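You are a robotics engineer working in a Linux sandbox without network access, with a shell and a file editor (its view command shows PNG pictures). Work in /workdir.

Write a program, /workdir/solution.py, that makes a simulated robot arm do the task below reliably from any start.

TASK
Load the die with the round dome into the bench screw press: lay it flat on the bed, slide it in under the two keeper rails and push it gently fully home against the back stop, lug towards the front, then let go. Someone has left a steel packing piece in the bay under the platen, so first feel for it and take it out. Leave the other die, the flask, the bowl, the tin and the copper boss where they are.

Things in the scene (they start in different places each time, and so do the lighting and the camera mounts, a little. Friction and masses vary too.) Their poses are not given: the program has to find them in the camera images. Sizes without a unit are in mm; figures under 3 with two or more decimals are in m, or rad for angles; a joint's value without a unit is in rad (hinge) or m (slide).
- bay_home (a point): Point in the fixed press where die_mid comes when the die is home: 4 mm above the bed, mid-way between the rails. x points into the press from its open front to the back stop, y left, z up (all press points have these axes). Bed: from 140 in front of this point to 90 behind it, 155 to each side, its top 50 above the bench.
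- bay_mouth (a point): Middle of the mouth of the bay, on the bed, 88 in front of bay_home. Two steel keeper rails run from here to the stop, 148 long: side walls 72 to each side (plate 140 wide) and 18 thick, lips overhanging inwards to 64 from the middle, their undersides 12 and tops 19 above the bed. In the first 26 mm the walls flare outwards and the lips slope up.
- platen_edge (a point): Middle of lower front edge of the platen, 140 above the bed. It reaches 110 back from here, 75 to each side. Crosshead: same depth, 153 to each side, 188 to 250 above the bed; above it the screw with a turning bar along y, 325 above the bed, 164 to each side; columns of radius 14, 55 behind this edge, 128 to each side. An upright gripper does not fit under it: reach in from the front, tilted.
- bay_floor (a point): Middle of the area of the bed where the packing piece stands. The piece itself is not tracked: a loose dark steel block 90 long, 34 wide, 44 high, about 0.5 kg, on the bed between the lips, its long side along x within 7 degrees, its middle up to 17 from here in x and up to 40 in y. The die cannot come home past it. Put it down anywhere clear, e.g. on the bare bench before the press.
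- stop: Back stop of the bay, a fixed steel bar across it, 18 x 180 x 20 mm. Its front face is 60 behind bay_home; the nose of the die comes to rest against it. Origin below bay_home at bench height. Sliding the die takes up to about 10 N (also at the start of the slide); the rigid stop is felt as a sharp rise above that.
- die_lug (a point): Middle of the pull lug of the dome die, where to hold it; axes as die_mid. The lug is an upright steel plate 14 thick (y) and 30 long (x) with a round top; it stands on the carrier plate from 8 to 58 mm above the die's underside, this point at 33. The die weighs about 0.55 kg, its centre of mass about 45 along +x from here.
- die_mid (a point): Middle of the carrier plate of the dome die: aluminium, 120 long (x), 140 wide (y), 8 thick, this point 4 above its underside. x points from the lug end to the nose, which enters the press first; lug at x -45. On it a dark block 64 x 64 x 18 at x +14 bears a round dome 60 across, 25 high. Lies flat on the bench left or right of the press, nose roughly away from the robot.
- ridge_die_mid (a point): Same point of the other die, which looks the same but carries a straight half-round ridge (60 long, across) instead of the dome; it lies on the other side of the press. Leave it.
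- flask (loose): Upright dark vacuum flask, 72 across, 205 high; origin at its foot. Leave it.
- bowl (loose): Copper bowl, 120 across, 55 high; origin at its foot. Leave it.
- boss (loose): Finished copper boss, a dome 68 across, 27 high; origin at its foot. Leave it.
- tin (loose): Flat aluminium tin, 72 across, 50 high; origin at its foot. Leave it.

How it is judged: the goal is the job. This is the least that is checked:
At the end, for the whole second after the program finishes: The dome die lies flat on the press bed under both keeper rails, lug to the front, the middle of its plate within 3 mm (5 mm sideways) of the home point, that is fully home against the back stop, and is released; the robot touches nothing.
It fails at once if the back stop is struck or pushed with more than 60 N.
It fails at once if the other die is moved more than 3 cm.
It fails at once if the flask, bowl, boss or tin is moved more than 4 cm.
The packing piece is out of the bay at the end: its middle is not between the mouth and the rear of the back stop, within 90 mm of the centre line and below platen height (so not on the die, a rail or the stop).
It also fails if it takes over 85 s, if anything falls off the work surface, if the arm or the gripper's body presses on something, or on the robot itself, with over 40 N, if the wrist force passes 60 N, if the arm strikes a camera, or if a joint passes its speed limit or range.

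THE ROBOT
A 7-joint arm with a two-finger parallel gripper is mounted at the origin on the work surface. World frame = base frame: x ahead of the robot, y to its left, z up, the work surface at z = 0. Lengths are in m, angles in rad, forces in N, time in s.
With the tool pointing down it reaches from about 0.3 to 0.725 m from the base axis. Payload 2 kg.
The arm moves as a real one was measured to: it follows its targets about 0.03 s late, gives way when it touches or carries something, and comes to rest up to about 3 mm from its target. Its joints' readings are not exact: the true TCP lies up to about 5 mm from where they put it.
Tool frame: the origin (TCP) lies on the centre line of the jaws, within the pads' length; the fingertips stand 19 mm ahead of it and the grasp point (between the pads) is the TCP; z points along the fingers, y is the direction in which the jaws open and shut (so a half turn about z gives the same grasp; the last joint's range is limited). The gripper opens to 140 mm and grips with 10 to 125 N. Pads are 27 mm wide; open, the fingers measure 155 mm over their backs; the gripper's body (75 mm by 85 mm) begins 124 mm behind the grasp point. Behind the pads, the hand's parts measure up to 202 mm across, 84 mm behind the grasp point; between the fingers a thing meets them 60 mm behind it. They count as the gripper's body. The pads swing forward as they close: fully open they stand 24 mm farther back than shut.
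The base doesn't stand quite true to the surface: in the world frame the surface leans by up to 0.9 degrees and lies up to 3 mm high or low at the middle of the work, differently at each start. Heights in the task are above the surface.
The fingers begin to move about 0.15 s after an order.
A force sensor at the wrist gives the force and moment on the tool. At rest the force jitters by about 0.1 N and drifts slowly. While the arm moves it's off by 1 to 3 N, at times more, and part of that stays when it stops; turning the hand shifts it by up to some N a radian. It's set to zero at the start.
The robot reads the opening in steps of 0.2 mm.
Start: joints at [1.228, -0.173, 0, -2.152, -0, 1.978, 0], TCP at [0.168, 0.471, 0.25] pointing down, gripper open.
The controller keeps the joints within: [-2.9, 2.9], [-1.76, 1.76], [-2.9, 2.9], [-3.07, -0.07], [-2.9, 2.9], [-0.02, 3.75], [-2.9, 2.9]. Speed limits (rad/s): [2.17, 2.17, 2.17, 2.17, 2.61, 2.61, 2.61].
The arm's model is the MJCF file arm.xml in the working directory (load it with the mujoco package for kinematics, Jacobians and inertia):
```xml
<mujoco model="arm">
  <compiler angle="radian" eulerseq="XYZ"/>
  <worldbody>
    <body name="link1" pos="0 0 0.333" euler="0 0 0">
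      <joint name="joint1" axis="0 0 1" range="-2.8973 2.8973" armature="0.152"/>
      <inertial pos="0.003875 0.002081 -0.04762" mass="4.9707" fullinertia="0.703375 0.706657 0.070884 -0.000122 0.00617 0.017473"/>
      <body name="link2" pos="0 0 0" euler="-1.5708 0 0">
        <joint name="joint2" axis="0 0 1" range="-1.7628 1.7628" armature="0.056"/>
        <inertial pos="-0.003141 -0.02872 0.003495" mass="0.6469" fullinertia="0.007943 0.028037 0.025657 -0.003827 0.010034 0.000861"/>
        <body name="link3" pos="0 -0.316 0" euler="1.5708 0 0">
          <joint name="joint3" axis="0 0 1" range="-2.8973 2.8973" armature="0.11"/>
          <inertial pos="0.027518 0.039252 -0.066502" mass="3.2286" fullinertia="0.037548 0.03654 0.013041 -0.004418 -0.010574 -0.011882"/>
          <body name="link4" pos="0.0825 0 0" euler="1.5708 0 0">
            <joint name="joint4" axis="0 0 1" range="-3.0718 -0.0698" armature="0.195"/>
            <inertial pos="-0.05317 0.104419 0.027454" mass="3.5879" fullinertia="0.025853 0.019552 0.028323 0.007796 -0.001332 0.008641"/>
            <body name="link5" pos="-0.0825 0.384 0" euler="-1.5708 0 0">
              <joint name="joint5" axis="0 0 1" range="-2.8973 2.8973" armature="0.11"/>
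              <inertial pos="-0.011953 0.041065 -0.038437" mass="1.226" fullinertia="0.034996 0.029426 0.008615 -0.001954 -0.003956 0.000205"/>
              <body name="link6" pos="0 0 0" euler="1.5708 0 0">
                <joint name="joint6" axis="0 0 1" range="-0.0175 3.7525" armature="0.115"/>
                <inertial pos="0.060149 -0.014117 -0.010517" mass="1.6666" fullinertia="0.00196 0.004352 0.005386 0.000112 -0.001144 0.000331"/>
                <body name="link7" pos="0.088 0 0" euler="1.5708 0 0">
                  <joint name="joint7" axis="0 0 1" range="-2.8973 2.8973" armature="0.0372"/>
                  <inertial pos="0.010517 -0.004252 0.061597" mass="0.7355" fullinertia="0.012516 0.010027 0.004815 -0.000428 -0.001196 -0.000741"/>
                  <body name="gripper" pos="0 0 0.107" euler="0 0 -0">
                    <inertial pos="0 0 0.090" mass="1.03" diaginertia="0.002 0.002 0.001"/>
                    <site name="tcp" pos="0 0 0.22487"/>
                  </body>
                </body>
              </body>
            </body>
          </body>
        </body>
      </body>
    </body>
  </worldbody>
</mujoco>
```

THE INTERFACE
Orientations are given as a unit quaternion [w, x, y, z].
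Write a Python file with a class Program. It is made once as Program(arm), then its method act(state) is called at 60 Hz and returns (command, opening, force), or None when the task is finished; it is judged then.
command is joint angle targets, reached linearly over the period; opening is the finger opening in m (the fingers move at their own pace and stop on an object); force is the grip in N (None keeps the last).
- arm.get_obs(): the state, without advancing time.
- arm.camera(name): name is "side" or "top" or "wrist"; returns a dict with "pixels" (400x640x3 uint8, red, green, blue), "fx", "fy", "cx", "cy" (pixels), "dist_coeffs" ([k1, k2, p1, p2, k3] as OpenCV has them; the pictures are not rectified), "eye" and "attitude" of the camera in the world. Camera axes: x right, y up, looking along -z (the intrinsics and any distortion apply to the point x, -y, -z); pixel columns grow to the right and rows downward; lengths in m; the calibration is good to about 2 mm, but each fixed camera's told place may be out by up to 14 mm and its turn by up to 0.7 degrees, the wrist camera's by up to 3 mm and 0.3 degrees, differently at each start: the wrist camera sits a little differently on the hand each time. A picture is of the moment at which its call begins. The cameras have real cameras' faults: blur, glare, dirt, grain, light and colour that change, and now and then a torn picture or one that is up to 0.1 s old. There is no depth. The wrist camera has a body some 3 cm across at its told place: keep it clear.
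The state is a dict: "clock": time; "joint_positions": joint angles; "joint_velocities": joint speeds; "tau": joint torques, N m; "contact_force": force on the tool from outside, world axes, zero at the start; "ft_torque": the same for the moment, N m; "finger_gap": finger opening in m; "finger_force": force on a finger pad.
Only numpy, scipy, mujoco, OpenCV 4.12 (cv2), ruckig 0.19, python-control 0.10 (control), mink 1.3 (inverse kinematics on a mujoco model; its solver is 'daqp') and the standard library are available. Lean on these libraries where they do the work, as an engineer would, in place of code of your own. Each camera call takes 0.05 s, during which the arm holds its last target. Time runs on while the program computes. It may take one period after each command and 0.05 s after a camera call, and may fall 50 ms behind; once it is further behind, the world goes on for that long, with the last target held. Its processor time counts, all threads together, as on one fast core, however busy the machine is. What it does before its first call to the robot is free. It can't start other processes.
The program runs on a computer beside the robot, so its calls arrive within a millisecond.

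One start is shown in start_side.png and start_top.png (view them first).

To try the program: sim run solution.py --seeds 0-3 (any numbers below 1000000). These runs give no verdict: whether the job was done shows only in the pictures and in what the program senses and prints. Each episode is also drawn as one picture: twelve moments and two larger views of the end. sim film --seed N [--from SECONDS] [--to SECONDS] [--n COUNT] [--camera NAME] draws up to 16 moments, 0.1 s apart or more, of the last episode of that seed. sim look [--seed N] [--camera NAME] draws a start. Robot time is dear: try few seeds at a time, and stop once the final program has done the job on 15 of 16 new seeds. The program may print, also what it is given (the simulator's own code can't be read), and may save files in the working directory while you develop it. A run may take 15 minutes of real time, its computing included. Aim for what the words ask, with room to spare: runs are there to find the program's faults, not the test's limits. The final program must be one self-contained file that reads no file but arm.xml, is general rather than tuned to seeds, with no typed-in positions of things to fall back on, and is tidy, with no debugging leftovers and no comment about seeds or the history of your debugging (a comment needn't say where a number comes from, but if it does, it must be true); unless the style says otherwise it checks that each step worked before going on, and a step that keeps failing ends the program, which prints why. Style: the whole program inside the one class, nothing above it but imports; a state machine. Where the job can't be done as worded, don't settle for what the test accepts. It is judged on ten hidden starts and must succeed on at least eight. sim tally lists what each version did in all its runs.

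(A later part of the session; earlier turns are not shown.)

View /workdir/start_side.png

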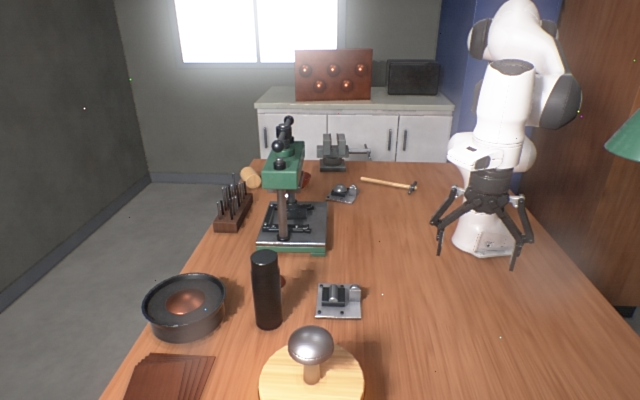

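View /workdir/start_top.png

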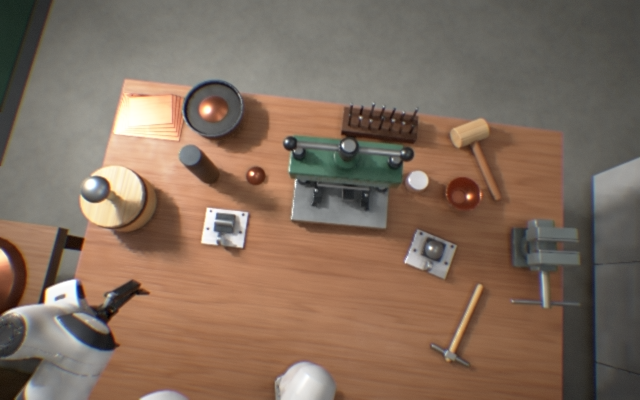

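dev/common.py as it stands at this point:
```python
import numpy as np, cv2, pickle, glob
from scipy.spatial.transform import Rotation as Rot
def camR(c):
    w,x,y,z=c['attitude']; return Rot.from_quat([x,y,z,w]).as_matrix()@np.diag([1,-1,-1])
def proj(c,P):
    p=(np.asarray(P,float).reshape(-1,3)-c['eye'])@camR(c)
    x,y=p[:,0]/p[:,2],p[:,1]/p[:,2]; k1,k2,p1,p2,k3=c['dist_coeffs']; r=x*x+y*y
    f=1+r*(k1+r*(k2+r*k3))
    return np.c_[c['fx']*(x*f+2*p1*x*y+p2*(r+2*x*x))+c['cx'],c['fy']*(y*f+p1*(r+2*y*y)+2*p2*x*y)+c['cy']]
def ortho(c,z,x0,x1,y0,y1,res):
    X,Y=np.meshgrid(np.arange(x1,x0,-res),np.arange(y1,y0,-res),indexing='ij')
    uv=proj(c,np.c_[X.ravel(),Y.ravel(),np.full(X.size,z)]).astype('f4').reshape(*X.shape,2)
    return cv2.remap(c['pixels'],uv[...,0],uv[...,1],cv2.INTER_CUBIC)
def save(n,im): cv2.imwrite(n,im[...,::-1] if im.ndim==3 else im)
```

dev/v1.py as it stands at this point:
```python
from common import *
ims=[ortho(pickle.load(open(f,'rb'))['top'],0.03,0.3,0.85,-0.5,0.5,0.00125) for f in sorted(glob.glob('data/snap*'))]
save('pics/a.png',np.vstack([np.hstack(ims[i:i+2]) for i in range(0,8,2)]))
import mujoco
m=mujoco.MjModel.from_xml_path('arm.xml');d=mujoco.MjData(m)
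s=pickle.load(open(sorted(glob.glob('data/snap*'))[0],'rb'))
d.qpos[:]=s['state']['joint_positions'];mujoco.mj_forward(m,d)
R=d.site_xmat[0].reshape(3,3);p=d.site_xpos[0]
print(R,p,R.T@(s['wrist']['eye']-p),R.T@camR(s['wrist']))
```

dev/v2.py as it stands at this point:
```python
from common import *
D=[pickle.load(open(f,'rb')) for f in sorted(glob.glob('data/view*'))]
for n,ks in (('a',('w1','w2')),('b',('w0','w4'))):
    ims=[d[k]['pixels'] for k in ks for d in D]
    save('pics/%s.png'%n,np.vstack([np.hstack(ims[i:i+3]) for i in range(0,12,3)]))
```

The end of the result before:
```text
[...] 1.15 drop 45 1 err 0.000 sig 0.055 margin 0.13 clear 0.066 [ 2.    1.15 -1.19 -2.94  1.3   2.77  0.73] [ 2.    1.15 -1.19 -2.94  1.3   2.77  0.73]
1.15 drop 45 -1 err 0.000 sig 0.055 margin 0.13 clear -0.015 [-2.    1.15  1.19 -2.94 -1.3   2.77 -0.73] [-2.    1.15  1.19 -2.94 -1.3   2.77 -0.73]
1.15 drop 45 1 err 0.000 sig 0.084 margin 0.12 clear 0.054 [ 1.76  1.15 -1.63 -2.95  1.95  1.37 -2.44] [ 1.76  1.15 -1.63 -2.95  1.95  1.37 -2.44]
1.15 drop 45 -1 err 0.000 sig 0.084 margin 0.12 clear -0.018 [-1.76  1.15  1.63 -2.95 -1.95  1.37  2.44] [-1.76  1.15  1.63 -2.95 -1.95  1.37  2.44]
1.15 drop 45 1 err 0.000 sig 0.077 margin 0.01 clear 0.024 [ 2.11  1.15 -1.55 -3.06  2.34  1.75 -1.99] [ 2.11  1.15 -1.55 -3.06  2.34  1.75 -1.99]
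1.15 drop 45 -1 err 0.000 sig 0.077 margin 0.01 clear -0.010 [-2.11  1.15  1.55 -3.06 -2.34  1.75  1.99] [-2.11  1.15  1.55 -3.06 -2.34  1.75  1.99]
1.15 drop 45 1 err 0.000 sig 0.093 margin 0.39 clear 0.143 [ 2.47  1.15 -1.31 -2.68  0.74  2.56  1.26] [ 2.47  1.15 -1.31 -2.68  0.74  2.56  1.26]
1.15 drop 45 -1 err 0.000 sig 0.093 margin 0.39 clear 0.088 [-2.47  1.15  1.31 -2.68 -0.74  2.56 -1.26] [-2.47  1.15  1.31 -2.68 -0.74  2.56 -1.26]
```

```bash
cd /workdir; cat > solution.py <<'E'
import cv2
import mink
import mujoco
import numpy as np
from ruckig import InputParameter, Ruckig, Synchronization, Trajectory
from scipy.ndimage import map_coordinates
from scipy.optimize import least_squares
from scipy.spatial.transform import Rotation


class Program:
    """Clears the packing piece out of the screw press and loads the dome die.

    A state machine: each state is a generator that yields once per control period, checks its
    own result and returns the name of the next state. A state that raises Failed is followed by
    its entry in RECOVERY, until it has failed ATTEMPTS times.

    A thing's pose is [x, y, z, yaw]: for the press the point of the bed under bay_home, for a
    die or the piece the middle of its underside. A hand pose is [x, y, z, yaw, tilt], the fingers
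    leaning from straight down towards the heading. Units are m, rad, N and s, except that edge
    models are in mm.
    """

    class Failed(Exception):
        """A step did not work; the message says why."""

    DT = 1 / 60
    ATTEMPTS = 3
    RECOVERY = {
        'survey': 'survey',
        'find_press': 'find_press',
        'feel_piece': 'leave_bay',
        'grip_piece': 'leave_bay',
        'find_die': 'find_die',
        'grip_die': 'leave_die',
        'slide_home': 'back_off',
        'verify': 'retake_lug',
    }

    # The elbow stays out to the left: that keeps the tilted hand away from the wrist singularity
    # and the forearm away from the shoulder.
    POSTURE = np.array([1.9, 1.1, -1.6, -2.6, 1.6, 2.2, -0.9])
    JOINT_SPEED = 1.8
    BUMP_FORCE = 25.0
    TOUCH_FORCE = 6.0
    STOP_FORCE = 20.0

    OPEN = 0.14
    PIECE_TILT = np.radians(45)
    DIE_TILT = np.radians(32)
    BED_HEIGHT = 0.05
    PIECE_WIDTH, PIECE_HEIGHT = 0.034, 0.044
    LUG_WIDTH = 0.014
    LUG_GRIP = np.array([-0.047, 0.0, 0.039])

    # Edges: (end, end, direction across it, cue). Going in that direction, 'wood' passes from
    # metal to wood, 'light' from dark to light, and 'any' changes brightness either way.
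    PRESS_EDGES = (
        [((-140, -153, 0), (-140, 153, 0), (-1, 0, 0), 'wood')]
        + [((-138, s * 155, 0), (-40, s * 155, 0), (0, s, 0), 'wood') for s in (1, -1)]
        + [((-60, s * 90, 19), (55, s * 90, 19), (0, s, 0), 'light') for s in (1, -1)]
        + [((-60, s * 64, 13), (35, s * 64, 13), (0, -s, 0), 'light') for s in (1, -1)])
    PLATE_EDGES = (
        [((s * 60, -68, 8), (s * 60, 68, 8), (s, 0, 0), 'wood') for s in (1, -1)]
        + [((-58, s * 70, 8), (58, s * 70, 8), (0, s, 0), 'wood') for s in (1, -1)])
    PIECE_EDGES = (
        [((-45, -17, 0), (-45, 17, 0), (-1, 0, 0), 'light'),
         ((-45, -17, 44), (-45, 17, 44), (-1, 0, 0), 'any')]
        + [((-45, s * 17, 0), (-45, s * 17, 44), (0, s, 0), 'light') for s in (1, -1)]
        + [((-45, s * 17, 44), (30, s * 17, 44), (0, s, 0), 'any') for s in (1, -1)])

    def __init__(self, arm):
        self.arm = arm
        model = mujoco.MjModel.from_xml_path('arm.xml')
        self.solver = mink.Configuration(model)
        self.sensed = mink.Configuration(model)
        self.hand_task = mink.FrameTask('tcp', 'site', 1.0, 0.3)
        self.elbow_task = mink.PostureTask(model, [0, 0.01, 0, 0, 0, 0, 0])
        self.elbow_task.set_target(self.POSTURE)
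        self.limits = [mink.ConfigurationLimit(model, min_distance_from_limits=0.03)]

        self.obs = self.joints = self.command = self.hand = None
        self.trim = np.zeros(7)
        self.force = np.zeros(3)
        self.opening, self.grip = self.OPEN, 40.0
        self.press = self.piece = self.die = self.hold = None
        self.dies = []
        self.machine = self.run()

    def act(self, state):
        self.obs = state
        if self.joints is None:
            self.joints = np.array(state['joint_positions'])
            self.command = self.joints.copy()
        self.force += 0.5 * (state['contact_force'] - self.force)
        if next(self.machine, 'finished') == 'finished':
            return None
        step = self.joints + self.trim - self.command
        self.command = self.command + step / max(1, abs(step).max() / (self.JOINT_SPEED * self.DT))
        return self.command, self.opening, self.grip

    def run(self):
        state, failures = 'survey', {}
        while state != 'done':
            try:
                state = yield from getattr(self, state)()
            except self.Failed as why:
                failures[state] = failures.get(state, 0) + 1
                if state not in self.RECOVERY or failures[state] >= self.ATTEMPTS:
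                    self.report(f'giving up in {state}: {why}')
                    return
                self.report(f'{state} failed, trying again: {why}')
                state = self.RECOVERY[state]

    def report(self, text):
        print(f"{self.obs['clock']:5.1f} s  {text}")

    def check(self, condition, why):
        if not condition:
            raise self.Failed(why)

    # ------------------------------------------------------------------ states

    def survey(self):
        """Finds the press and both dies roughly from above, then goes to the front of the press."""
        yield from self.wait(0.1)
        self.press, self.dies = self.scan_bench(self.picture('top'))
        yield from self.move_joints(self.press_view())
        return 'find_press'

    def find_press(self):
        """Measures the press with the wrist camera, and where the piece seems to stand."""
        yield from self.move(self.press_view())
        yield from self.settle()
        view = self.picture('wrist')
        rough = self.search(view, self.PRESS_EDGES, self.press, (0.036, 0.036, 0.09), 0.003, 0.015)
        press, agreement = self.refine(view, self.PRESS_EDGES, rough)
        self.check(agreement > 0.5, f'only {agreement:.0%} of the edges of the press match')
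        self.press = press
        self.piece = self.spot_piece(view)
        self.report(f'press at {press.round(4)}, {agreement:.0%} of its edges match')
        return 'feel_piece'

    def feel_piece(self):
        """Taps down with shut fingers until they meet the top of the piece, likeliest place first."""
        self.opening = 0.0
        hover = self.PIECE_HEIGHT + self.tip_depth(self.PIECE_TILT) + 0.012
        seen = self.within(self.press, self.piece)
        front = self.at(self.press, (-0.11, seen[1], hover + 0.01), self.PIECE_TILT)
        yield from self.move(front)
        for y in [seen[1], *sorted((-0.03, 0.0, 0.03), key=lambda y: abs(y - seen[1]))]:
            above = self.at(self.press, (-0.03, y, hover), self.PIECE_TILT)
            yield from self.move(above, speed=0.12)
            touch = yield from self.touch_down(0.024)
            yield from self.move(above, speed=0.1)
            if touch is not None:
                if y != seen[1]:
                    self.piece = self.at(self.press, (-0.01, y, 0))[:4]
                self.piece[2] = touch[2] - self.tip_depth(self.PIECE_TILT) - self.PIECE_HEIGHT
                self.report(f'felt the piece at {self.within(self.press, self.piece).round(4)}')
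                self.spread = 0.066 if y == seen[1] else 0.10
                return 'grip_piece'
        raise self.Failed('felt no packing piece in the bay')

    def grip_piece(self):
        """Takes the piece by its upper front part, with the fingertips above the keeper rails."""
        height = 0.026 + self.tip_depth(self.PIECE_TILT)
        self.opening = self.spread
        yield from self.move(self.at(self.piece, (-0.04, 0, height + 0.028), self.PIECE_TILT), 0.1)
        yield from self.wait_for_fingers()
        yield from self.move(self.at(self.piece, (-0.023, 0, height), self.PIECE_TILT), 0.06)
        yield from self.close_on(self.PIECE_WIDTH, 100)
        yield from self.move(self.hand + [0, 0, 0.008, 0, 0], 0.05)
        y = self.within(self.press, self.hand)[1]
        out = self.at(self.press, (-0.13, y, height + 0.045), self.PIECE_TILT)
        out[3] = self.hand[3]
        yield from self.move(out, 0.12)
        self.check_held(self.PIECE_WIDTH, 'piece')
        return 'stow_piece'

    def stow_piece(self):
        """Stands the piece on the bench before the press, left of the path of the die."""
        height = 0.026 + self.tip_depth(self.PIECE_TILT)
        spot = self.at(self.press, (-0.33, 0, height - self.BED_HEIGHT), self.PIECE_TILT)
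        spot[1], spot[3] = self.dies[0][1] - 0.14, -0.9
        yield from self.move(np.r_[spot[:2], self.hand[2], spot[3:]])
        yield from self.move(spot + [0, 0, 0.016, 0, 0], 0.15)
        self.check_held(self.PIECE_WIDTH, 'piece')
        touch = yield from self.touch_down(0.032)
        self.check(touch is not None, 'the piece did not meet the bench')
        yield from self.let_go(0.07)
        yield from self.move(self.hand + [0, 0, 0.11, 0, 0])
        self.report('piece put down on the bench')
        return 'find_die'

    def find_die(self):
        """Looks at the dies in turn until one shows a dome."""
        self.opening = self.OPEN
        for rough in self.dies:
            above = self.at(rough, (-0.03, 0, 0.16), 0)
            if abs(above[1] - self.hand[1]) > 0.3:
                yield from self.move(self.at(self.press, (-0.23, 0, 0.13), 0), through=True)
            yield from self.move(above)
            yield from self.settle()
            view = self.picture('wrist')
            rough = self.search(view, self.PLATE_EDGES, rough, (0.036, 0.036, 0.15), 0.003, 0.025)
            die, agreement = self.refine(view, self.PLATE_EDGES, rough)
            roundness = self.roundness(view, die)
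            self.report(f'die at {die.round(4)}, {agreement:.0%} of its edges match, '
                        f'roundness {roundness:.2f}')
            if agreement > 0.5 and roundness > 0.22:
                self.die = die
                return 'grip_die'
        raise self.Failed('saw no die with a dome')

    def grip_die(self):
        """Lifts the die by its lug and measures how it sits in the hand."""
        self.opening = 0.055
        grasp = self.at(self.die, self.LUG_GRIP, self.DIE_TILT)
        yield from self.move(self.at(self.die, self.LUG_GRIP + [-0.02, 0, 0.05], self.DIE_TILT))
        yield from self.move(grasp, 0.08)
        yield from self.close_on(self.LUG_WIDTH, 120)
        yield from self.move(self.hand + [0, 0, 0.085, 0, 0], 0.15)
        yield from self.settle()
        self.check_held(self.LUG_WIDTH, 'die')
        view = self.picture('wrist')
        hand = self.sensed_hand()
        rough = self.search(view, self.PLATE_EDGES, self.at(hand, -self.LUG_GRIP)[:4],
                            (0.01, 0.008, 0.03), 0.002, 0.015)
        die, agreement = self.refine(view, self.PLATE_EDGES, rough)
        self.check(agreement > 0.4, 'the die is not seen level in the hand')
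        self.hold = self.within(die, hand)
        self.report(f'holding the die at {self.hold.round(4)}, {agreement:.0%} of its edges match')
        return 'lay_die'

    def lay_die(self):
        """Lowers the nose onto the bed, feeds it into the mouth and lets the die settle flat."""
        yield from self.move(self.die_at(-0.165, 0.035), 0.25)
        yield from self.move(self.die_at(-0.156, 0.012), 0.1)
        self.check_held(self.LUG_WIDTH, 'die')
        touch = yield from self.touch_down(0.024)
        self.check(touch is not None, 'the die did not meet the bed')
        blocked = yield from self.slide(-0.115, self.unloaded)
        self.check(not blocked, 'the die caught in the mouth of the bay')
        yield from self.let_go(0.026)
        yield from self.close_on(self.LUG_WIDTH, 50)
        return 'slide_home'

    def slide_home(self):
        """Slides the die in until the stop is felt where it should be."""
        blocked = yield from self.slide(0.012, self.unloaded)
        depth = self.die_depth()
        self.check(blocked, 'did not feel the back stop')
        self.check(depth > -0.006, f'the die stuck {-1000 * depth:.0f} mm short of home')
        self.report(f'felt the stop {1000 * depth:+.1f} mm from where it was seen')
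        return 'release'

    def release(self):
        """Eases off the stop, lets go and draws the hand out."""
        for _ in range(60):
            if self.load(self.unloaded)[0] > -6:
                break
            self.nudge([-0.003 * self.DT, 0, 0])
            yield
        yield from self.let_go(0.05)
        yield from self.move(self.at(self.hand, (-0.06, 0, 0.045), self.DIE_TILT), 0.12)
        self.opening = self.OPEN
        yield from self.move(self.press_view())
        return 'verify'

    def verify(self):
        yield from self.settle()
        view = self.picture('wrist')
        return 'done'

    def leave_bay(self):
        """Recovery: lets go and backs out of the press for another look."""
        yield from self.let_go(max(self.opening, 0.066))
        yield from self.move(self.at(self.hand, (-0.06, 0, 0.04), self.hand[4]), 0.08)
        self.opening = self.OPEN
        return 'find_press'

    def leave_die(self):
        """Recovery: returns the hand to where it took the die, lets go and rises."""
        grasp = self.at(self.die, self.LUG_GRIP, self.DIE_TILT)
        if self.hand[2] > grasp[2] + 0.06:
            yield from self.move(np.r_[self.hand[:2], grasp[2] + 0.001, self.hand[3:]], 0.08)
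        yield from self.let_go(0.055)
        yield from self.move(self.hand + [0, 0, 0.09, 0, 0], 0.15)
        return 'find_die'

    def back_off(self):
        """Recovery: draws the die back a little and takes a fresh grip."""
        yield from self.move(self.at(self.hand, (-0.012, 0, 0), self.DIE_TILT), 0.03)
        yield from self.let_go(0.026)
        yield from self.close_on(self.LUG_WIDTH, 50)
        return 'slide_home'

    # ------------------------------------------------------------------ geometry

    @staticmethod
    def place(pose, points):
        """World coordinates of points given in the frame of a pose."""
        return Rotation.from_euler('z', pose[3]).apply(points) + pose[:3]

    def at(self, pose, point, tilt=0.0):
        """The hand pose at a point in the frame of a pose, with the same heading."""
        return np.r_[self.place(pose, point), pose[3], tilt]

    @staticmethod
    def within(frame, pose):
        """A pose as seen from the frame of another."""
        return np.r_[Rotation.from_euler('z', -frame[3]).apply(pose[:3] - frame[:3]),
                     pose[3] - frame[3]]

    @staticmethod
    def tip_depth(tilt):
        """How far the lowest corner of the fingertips lies below the TCP."""
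        return 0.019 * np.cos(tilt) + 0.0135 * np.sin(tilt)

    def press_view(self):
        return self.at(self.press, (-0.135, 0, 0.10), np.radians(27))

    def die_at(self, depth, height):
        """The hand pose that holds the die on the centre line of the bay."""
        return self.at(self.press, self.hold[:3] + [depth, 0, height], self.DIE_TILT) \
            + [0, 0, 0, self.hold[3], 0]

    def die_depth(self):
        """How far the held die is beyond home, by the joint readings."""
        return self.within(self.press, self.sensed_hand())[0] - self.hold[0]

    def sensed_hand(self):
        self.sensed.update(self.obs['joint_positions'])
        tcp = self.sensed.get_transform_frame_to_world('tcp', 'site')
        turn = Rotation.from_matrix(tcp.rotation().as_matrix() * [1, -1, -1])
        yaw, pitch, _ = turn.as_euler('ZYX')
        return np.r_[tcp.translation(), yaw, -pitch]

    def solve(self, hand, joints, iterations):
        turn = Rotation.from_euler('ZY', [hand[3], -hand[4]]).as_matrix() * [1, -1, -1]
        self.hand_task.set_target(
            mink.SE3.from_rotation_and_translation(mink.SO3.from_matrix(turn), hand[:3]))
        self.solver.update(joints)
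        for _ in range(iterations):
            step = mink.solve_ik(self.solver, [self.hand_task, self.elbow_task], 1.0, 'daqp',
                                 damping=1e-6, limits=self.limits)
            self.solver.integrate_inplace(step / max(1, abs(step).max() / 0.2), 1.0)
        miss = np.linalg.norm(self.hand_task.compute_error(self.solver))
        self.check(miss < 0.01, f'cannot reach {hand.round(3)}')
        return self.solver.q.copy()

    # ------------------------------------------------------------------ motion and touch

    def profile(self, start, goal, speed, acceleration):
        """The points, one per period, of a smooth straight move."""
        size = len(start)
        plan, path = InputParameter(size), Trajectory(size)
        plan.current_position, plan.target_position = start, goal
        plan.max_velocity, plan.max_acceleration = speed, acceleration
        plan.max_jerk = 6 * acceleration
        plan.synchronization = Synchronization.Phase
        Ruckig(size).calculate(plan, path)
        for time in np.arange(self.DT, path.duration + self.DT, self.DT):
            yield np.array(path.at_time(time)[0])

    def aim(self, hand):
        self.joints = self.solve(hand, self.joints, 2)
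        self.hand = hand

    def nudge(self, shift):
        self.aim(self.at(self.hand, shift, self.hand[4]))

    def load(self, zero):
        """The force on the hand since a zero reading, along its heading, to its left and up."""
        return Rotation.from_euler('z', -self.hand[3]).apply(self.force - zero)

    def move_joints(self, hand):
        goal = self.solve(hand, self.POSTURE, 40)
        for self.joints in self.profile(self.joints, goal, np.full(7, 1.3), np.full(7, 2.5)):
            yield
        self.hand = hand

    def move(self, goal, speed=0.3, through=False):
        """A straight move of the hand that is broken off if it meets something."""
        zero = self.force.copy()
        limit = np.array([speed, speed, speed, 0.9, 0.7])
        for hand in self.profile(self.hand, goal, limit, np.array([0.7, 0.7, 0.7, 2.0, 2.0])):
            self.aim(hand)
            yield
            self.check(np.linalg.norm(self.force - zero) < self.BUMP_FORCE, 'bumped into something')

    def wait(self, seconds):
        for _ in range(round(seconds / self.DT)):
            yield

    def settle(self):
        """With the hand free, trims away the arm's standing error and lets it come to rest."""
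        yield from self.wait(0.1)
        for _ in range(18):
            error = self.joints - self.obs['joint_positions']
            self.trim = np.clip(self.trim + 0.1 * error, -0.015, 0.015)
            yield
        yield from self.wait(0.15)

    def wait_for_fingers(self):
        yield from self.wait(0.25)
        for _ in range(30):
            gap = self.obs['finger_gap']
            yield from self.wait(0.1)
            if abs(self.obs['finger_gap'] - gap) < 0.0005:
                return

    def touch_down(self, reach):
        """Lowers the hand until it is pushed back; gives the hand pose there, or None."""
        yield from self.settle()
        self.unloaded = self.force.copy()
        floor = self.hand[2] - reach
        while self.hand[2] > floor:
            self.nudge([0, 0, -0.012 * self.DT])
            yield
            if self.load(self.unloaded)[2] > self.TOUCH_FORCE:
                return self.sensed_hand()
        return None

    @staticmethod
    def give(force, slack):
        """The step by which the hand yields in one period to a force beyond a dead band."""
        return np.clip(2e-5 * (force - np.clip(force, -slack, slack)), -2e-4, 2e-4)

    def close_on(self, width, grip):
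        """Shuts the fingers lightly, yielding sideways, then tightens and checks the grip."""
        yield from self.settle()
        self.unloaded = self.force.copy()
        self.opening, self.grip = 0.0, 25.0
        for _ in self.wait_for_fingers():
            self.nudge([0, self.give(self.load(self.unloaded)[1], 4.0), 0])
            yield
        self.grip = grip
        yield from self.wait(0.3)
        self.check_held(width, 'thing')

    def check_held(self, width, name):
        gap = self.obs['finger_gap']
        self.check(abs(gap - width) < 0.005,
                   f'the fingers are {1000 * gap:.0f} mm apart, so they do not hold the {name}')

    def let_go(self, opening):
        self.opening, self.grip = opening, 25.0
        yield from self.wait_for_fingers()
        self.check(self.obs['finger_gap'] > opening - 0.005, 'the fingers did not open')

    def slide(self, depth, zero):
        """Pushes the die towards a depth, resting on the bed and yielding to the rails.

        Gives True if it was blocked on the way.
        """
        speed = 0.0
        for _ in range(round(15 / self.DT)):
            here = self.die_depth()
            along, across, up = self.load(zero)
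            if -along > self.STOP_FORCE:
                return True
            if here > depth:
                break
            wanted = np.clip(1.5 * (min(depth, -0.008) - here), 0.006, 0.035)
            speed = min(wanted, speed + 0.08 * self.DT)
            self.nudge([speed * self.DT, self.give(across, 2.5), self.give(up - 3.5, 1.5)])
            yield
        return False

    # ------------------------------------------------------------------ vision

    def picture(self, name):
        """A camera's calibration with the median of three pictures and the cues made from it."""
        shots = [self.arm.camera(name) for _ in range(3)]
        view = dict(shots[-1])
        a, b, c = (shot['pixels'] for shot in shots)
        view['pixels'] = np.maximum(np.minimum(a, b), np.minimum(np.maximum(a, b), c))
        rgb = view['pixels'].astype(np.float32)
        total = rgb.sum(axis=2) + 30
        warmth = (rgb[..., 0] - rgb[..., 2]) / total
        view['wood'] = warmth / max(np.percentile(warmth, 70), 0.02)
        view['light'] = np.log(total)
        view['green'] = (rgb[..., 1] - np.maximum(rgb[..., 0], rgb[..., 2])) / total
        view['turn'] = Rotation.from_quat(view['attitude'], scalar_first=True).as_matrix() \
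            * [1, -1, -1]
        view['name'] = name
        return view

    @staticmethod
    def project(view, points):
        """Pixel column and row of world points."""
        local = (points - view['eye']) @ view['turn']
        x, y = local[..., 0] / local[..., 2], local[..., 1] / local[..., 2]
        k1, k2, p1, p2, k3 = view['dist_coeffs']
        r2 = x * x + y * y
        radial = 1 + r2 * (k1 + r2 * (k2 + r2 * k3))
        u = x * radial + 2 * p1 * x * y + p2 * (r2 + 2 * x * x)
        v = y * radial + 2 * p2 * x * y + p1 * (r2 + 2 * y * y)
        return np.stack([view['fx'] * u + view['cx'], view['fy'] * v + view['cy']], axis=-1)

    @staticmethod
    def sample(image, pixels):
        pixels = pixels.astype(np.float32)
        return cv2.remap(image, pixels, None, cv2.INTER_LINEAR, borderMode=cv2.BORDER_REPLICATE)

    def scan_bench(self, view):
        """Rough poses of the press and of the dies to its left and right, by template matching."""
        cell, band = 0.005, 0.018
        x, y = np.mgrid[0.2:0.85:cell, -0.65:0.65:cell]
        yaws = np.radians(np.arange(-33, 34, 3))

        def match(image, height, front, back, half_width, open_back=False):
            plan = self.sample(image, self.project(view, np.dstack([x, y, np.full_like(x, height)])))
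            size = int((np.hypot(front, half_width) + band) / cell) + 1
            a, b = np.mgrid[-size:size + 1, -size:size + 1] * cell
            scores = []
            for yaw in yaws:
                u, v = a * np.cos(yaw) + b * np.sin(yaw), b * np.cos(yaw) - a * np.sin(yaw)
                outside = np.maximum(front - u, abs(v) - half_width)
                if not open_back:
                    outside = np.maximum(outside, u - back)
                kernel = -np.sin(np.pi * outside / band) * (abs(outside) < band)
                if open_back:
                    kernel *= u < back
                inner, outer = np.maximum(kernel, 0), np.maximum(-kernel, 0)
                scores.append(cv2.filter2D(plan, -1, inner / inner.sum() - outer / outer.sum()))
            return np.array(scores)

        def best(scores, height, name):
            self.check(scores.max() > 0.15, f'cannot see the {name} from above')
            k, i, j = np.unravel_index(scores.argmax(), scores.shape)
            return np.array([x[i, j], y[i, j], height, yaws[k]])

        metal = np.clip(1 - view['wood'], 0, 0.8)
        green = np.clip(30 * view['green'], 0, 1)
        reachable = np.hypot(x, y) < 0.75
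        bed = match(metal, self.BED_HEIGHT, -0.14, -0.04, 0.155, open_back=True)
        crosshead = match(green, self.BED_HEIGHT + 0.25, -0.06, 0.06, 0.153)
        press = best((bed + 0.3 * crosshead) * reachable, self.BED_HEIGHT, 'press')
        plates = match(metal, 0.008, -0.06, 0.06, 0.07) * (reachable & (x < press[0]))
        return press, [best(plates * (abs(y - press[1] - side * 0.36) < 0.15), 0.0, 'dies')
                       for side in (1, -1)]

    def edge_points(self, view, edges, pose):
        """Points along the edges, their unit normals in the picture, and their cues."""
        points, along, across, cues = [], [], [], []
        for start, end, direction, cue in edges:
            span = np.subtract(end, start)
            count = round(np.linalg.norm(span) / 4)
            points += list(np.linspace(start, end, count) / 1000)
            along += [span / np.linalg.norm(span) / 1000] * count
            across += [np.divide(direction, 1000)] * count
            cues += [cue] * count
        points = np.array(points)
        pixels, ahead, beside = (self.project(view, self.place(pose, points + shift))
                                 for shift in (0, np.array(along), np.array(across)))
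        normals = (ahead - pixels)[:, ::-1] * [-1, 1]
        normals *= np.sign(np.sum(normals * (beside - pixels), axis=1, keepdims=True))
        return points, normals / np.linalg.norm(normals, axis=1, keepdims=True), np.array(cues)

    def edge_strength(self, view, pixels, normals, cues, blur):
        """How well the picture shows each point's edge at pixels[:, point], from -1 to 1."""
        strength = np.zeros(pixels.shape[:2])
        for cue in set(cues):
            own = cues == cue
            image = cv2.GaussianBlur(view['wood' if cue == 'wood' else 'light'], (0, 0), blur)
            step = blur * normals[own]
            rise = self.sample(image, pixels[:, own] + step) - self.sample(image, pixels[:, own] - step)
            strength[:, own] = (abs(rise) if cue == 'any' else rise) / (abs(rise) + 0.2)
        return strength

    def search(self, view, edges, pose, reach, step, yaw_step):
        """The best match of an edge model on a grid of level poses around a guess."""
        points, normals, cues = self.edge_points(view, edges, pose)
        x, y = np.meshgrid(*(np.arange(-r, r + step / 2, step) for r in reach[:2]))
        origins = self.place(pose, np.c_[x.ravel(), y.ravel(), np.zeros(x.size)])
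        candidates = []
        for yaw in pose[3] + np.arange(-reach[2], reach[2] + yaw_step / 2, yaw_step):
            pixels = self.project(view, origins[:, None] + self.place([0, 0, 0, yaw], points))
            scores = self.edge_strength(view, pixels, normals, cues, 600 * step).mean(axis=1)
            candidates.append((scores.max(), *origins[scores.argmax()], yaw))
        return np.array(max(candidates)[1:])

    def refine(self, view, edges, guess):
        """Fits an edge model to a fraction of a pixel; also gives the share of points that agree."""
        pose = guess
        for reach in (6, 4, 2.5):
            points, normals, cues = self.edge_points(view, edges, pose)
            offsets = np.arange(-reach, reach + 0.1, 0.25)
            pixels = self.project(view, self.place(pose, points)) + offsets[:, None, None] * normals
            strength = self.edge_strength(view, pixels, normals, cues, 1.0)
            found = pixels[strength.argmax(axis=0), np.arange(len(points))]
            clear = strength.max(axis=0) > 0.2

            def misses(trial):
                gaps = (self.project(view, self.place(trial, points)) - found) * normals
                return np.r_[gaps.sum(axis=1)[clear], (trial[2] - guess[2]) / 0.004]

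            fit = least_squares(misses, pose, loss='cauchy', f_scale=reach / 4, x_scale=0.01)
            pose = fit.x
        return pose, np.sum(abs(fit.fun[:-1]) < 1.2) / len(points)

    def spot_piece(self, view):
        """Where in the bay the packing piece seems to stand."""
        middle = self.at(self.press, (-0.006, 0, 0))[:4]
        return self.search(view, self.PIECE_EDGES, middle, (0.024, 0.045, 0.14), 0.0015, 0.02)

    def roundness(self, view, die):
        """The share of the shading on a die's form that runs across it: a half for a dome, none
        for a ridge."""
        x, y = np.mgrid[-0.03:0.03:0.001, -0.03:0.03:0.001]
        top = self.place(die, np.c_[x.ravel() + 0.014, y.ravel(), np.full(x.size, 0.038)])
        patch = self.sample(view['light'], self.project(view, top).reshape(*x.shape, 2))
        along, across = (abs(slope)[np.hypot(x, y) < 0.023].mean()
                         for slope in np.gradient(cv2.GaussianBlur(patch, (0, 0), 2)))
        return across / (along + across)
E
cat > dev/tv.py <<'E'
import sys,time; sys.path.insert(0,'.')
from common import *
from solution import Program
np.set_printoptions(precision=4,suppress=True)
class A:
    def camera(s,n): return s.c
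a=A();P=Program(a)
def pic(c): a.c=c; return P.picture('x')
def draw(v,im,pose,E,col):
    for u in P.project(v,P.place(pose,P.edge_points(v,E,pose)[0])): cv2.circle(im,tuple(np.round((u+.5)*2-.5).astype(int)),1,col,-1)
if __name__=='__main__':
  for f in sorted(glob.glob('data/snap*')):
    t=time.process_time();print(*P.scan_bench(pic(pickle.load(open(f,'rb'))['top'])),time.process_time()-t)
  ims=[]
  for f in sorted(glob.glob('data/view*')):
    d=pickle.load(open(f,'rb')); p,dies=P.scan_bench(pic(d['top'])); print(f,p)
    for k in ('w1','w2'):
        t=time.process_time();v=pic(d[k]);r=P.search(v,P.PRESS_EDGES,p,(.036,.036,.09),.003,.015);P.press,s=P.refine(v,P.PRESS_EDGES,r);pc=P.spot_piece(v)
        print('  ',P.press,round(s,2),P.within(P.press,pc),round(time.process_time()-t,2))
    im=cv2.resize(v['pixels'],None,fx=2,fy=2,interpolation=cv2.INTER_CUBIC);draw(v,im,P.press,P.PRESS_EDGES,(0,255,0));draw(v,im,pc,P.PIECE_EDGES,(255,0,0))
    draw(v,im,P.press,[((x,-75,140),(x,75,140),(1,0,0),'any') for x in (-55,-41)],(0,0,255));ims.append(im[200:,200:1100])
    for k,r in zip(('w0','w4'),dies):
        v=pic(d[k]);q,s=P.refine(v,P.PLATE_EDGES,P.search(v,P.PLATE_EDGES,r,(.036,.036,.15),.003,.025));print('   die',r,q,round(s,2),'round %.2f'%P.roundness(v,q))
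  save('pics/a.png',np.vstack([np.hstack(ims[i:i+2]) for i in range(0,6,2)]))
E
python dev/tv.py
```

View /workdir/pics/a.png

```text
[ 0.655   0.03    0.05   -0.1047] [array([ 0.485 ,  0.335 ,  0.    , -0.1047]), array([ 0.46, -0.34,  0.  ,  0.  ])] 0.9722837210000002
[ 0.63 -0.03  0.05  0.  ] [array([0.485 , 0.305 , 0.    , 0.2618]), array([ 0.47, -0.34,  0.  ,  0.  ])] 0.9607423650000002
[ 0.665   0.      0.05   -0.1571] [array([0.485, 0.34 , 0.   , 0.   ]), array([ 0.455 , -0.315 ,  0.    , -0.1047])] 0.9482817270000004
[ 0.665   0.025   0.05   -0.0524] [array([0.445 , 0.365 , 0.    , 0.1571]), array([ 0.46  , -0.305 ,  0.    , -0.1571])] 0.9491989109999999
[ 0.655  -0.015   0.05   -0.1571] [array([0.47  , 0.355 , 0.    , 0.1047]), array([ 0.48  , -0.325 ,  0.    , -0.2094])] 0.9433451509999999
[0.64   0.055  0.05   0.1571] [array([0.465, 0.33 , 0.   , 0.   ]), array([ 0.45, -0.3 ,  0.  ,  0.  ])] 0.9249022120000001
[ 0.665  -0.02    0.05   -0.1571] [array([ 0.485 ,  0.37  ,  0.    , -0.2094]), array([ 0.495 , -0.365 ,  0.    , -0.3142])] 0.9296638770000003
[ 0.65  -0.015  0.05   0.   ] [array([0.475 , 0.31  , 0.    , 0.1571]), array([ 0.44  , -0.315 ,  0.    ,  0.2094])] 0.9303624680000002
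data/view_3005105.pkl [ 0.63 -0.03  0.05  0.  ]
   [ 0.6367 -0.0242  0.0491  0.0174] 0.75 [-0.018 -0.006  0.    -0.08 ] 0.58
   [ 0.6357 -0.0238  0.0492  0.0171] 0.67 [-0.0165 -0.006   0.     -0.08  ] 0.57
   die [0.485  0.305  0.     0.2618] [0.4884 0.3162 0.003  0.2673] 0.97 round 0.06
   die [ 0.47 -0.34  0.    0.  ] [ 0.4674 -0.3381 -0.0004  0.0025] 0.98 round 0.43
data/view_3033211.pkl [ 0.665   0.      0.05   -0.1571]
   [ 0.6806 -0.0018  0.0515 -0.1256] 0.67 [ 0.    -0.009  0.    -0.08 ] 0.56
   [ 0.6813 -0.0015  0.051  -0.1274] 0.74 [ 0.0015 -0.0105  0.     -0.1   ] 0.56
   die [0.485 0.34  0.    0.   ] [ 0.4957  0.3421  0.0038 -0.0182] 1.0 round 0.46
   die [ 0.455  -0.315   0.     -0.1047] [ 0.4664 -0.3257  0.0055 -0.0815] 0.97 round 0.04
data/view_3037275.pkl [ 0.665   0.025   0.05   -0.0524]
   [ 0.6718  0.0216  0.0487 -0.0816] 0.73 [-0.018  -0.0105  0.     -0.12  ] 0.56
   [ 0.6714  0.022   0.0493 -0.0847] 0.71 [-0.018  -0.0105  0.     -0.1   ] 0.57
   die [0.445  0.365  0.     0.1571] [0.4453 0.3705 0.0063 0.1981] 0.98 round 0.06
   die [ 0.46   -0.305   0.     -0.1571] [ 0.4652 -0.3139 -0.0022 -0.1669] 0.97 round 0.53
data/view_3042830.pkl [ 0.655  -0.015   0.05   -0.1571]
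   [ 0.6482 -0.0189  0.0505 -0.1373] 0.77 [-0.0015  0.018   0.     -0.1   ] 0.57
   [ 0.6234 -0.0158  0.0528 -0.1397] 0.63 [ 0.018  0.018  0.    -0.1  ] 0.57
   die [0.47   0.355  0.     0.1047] [0.4606 0.348  0.0152 0.0717] 0.74 round 0.13
   die [ 0.48   -0.325   0.     -0.2094] [ 0.4693 -0.3318 -0.0015 -0.2181] 0.97 round 0.44
data/view_3052623.pkl [0.64   0.055  0.05   0.1571]
   [0.6619 0.0315 0.05   0.1304] 0.79 [-0.0105 -0.006   0.     -0.02  ] 0.58
   [0.6613 0.0314 0.0511 0.129 ] 0.8 [-0.0105 -0.006   0.     -0.02  ] 0.58
   die [0.465 0.33  0.    0.   ] [0.4785 0.3092 0.0041 0.019 ] 0.94 round 0.57
   die [ 0.45 -0.3   0.    0.  ] [ 0.4625 -0.3283  0.005  -0.0331] 0.96 round 0.04
data/view_3169992.pkl [ 0.665  -0.02    0.05   -0.1571]
   [ 0.6661 -0.0217  0.0555 -0.1505] 0.77 [0.0075 0.0345 0.     0.08  ] 0.67
   [ 0.6656 -0.0211  0.0553 -0.1544] 0.72 [0.009  0.0345 0.     0.08  ] 0.59
   die [ 0.485   0.37    0.     -0.2094] [ 0.4786  0.3657  0.01   -0.1979] 0.97 round 0.05
   die [ 0.495  -0.365   0.     -0.3142] [ 0.4943 -0.3709  0.0039 -0.3022] 0.99 round 0.45
```

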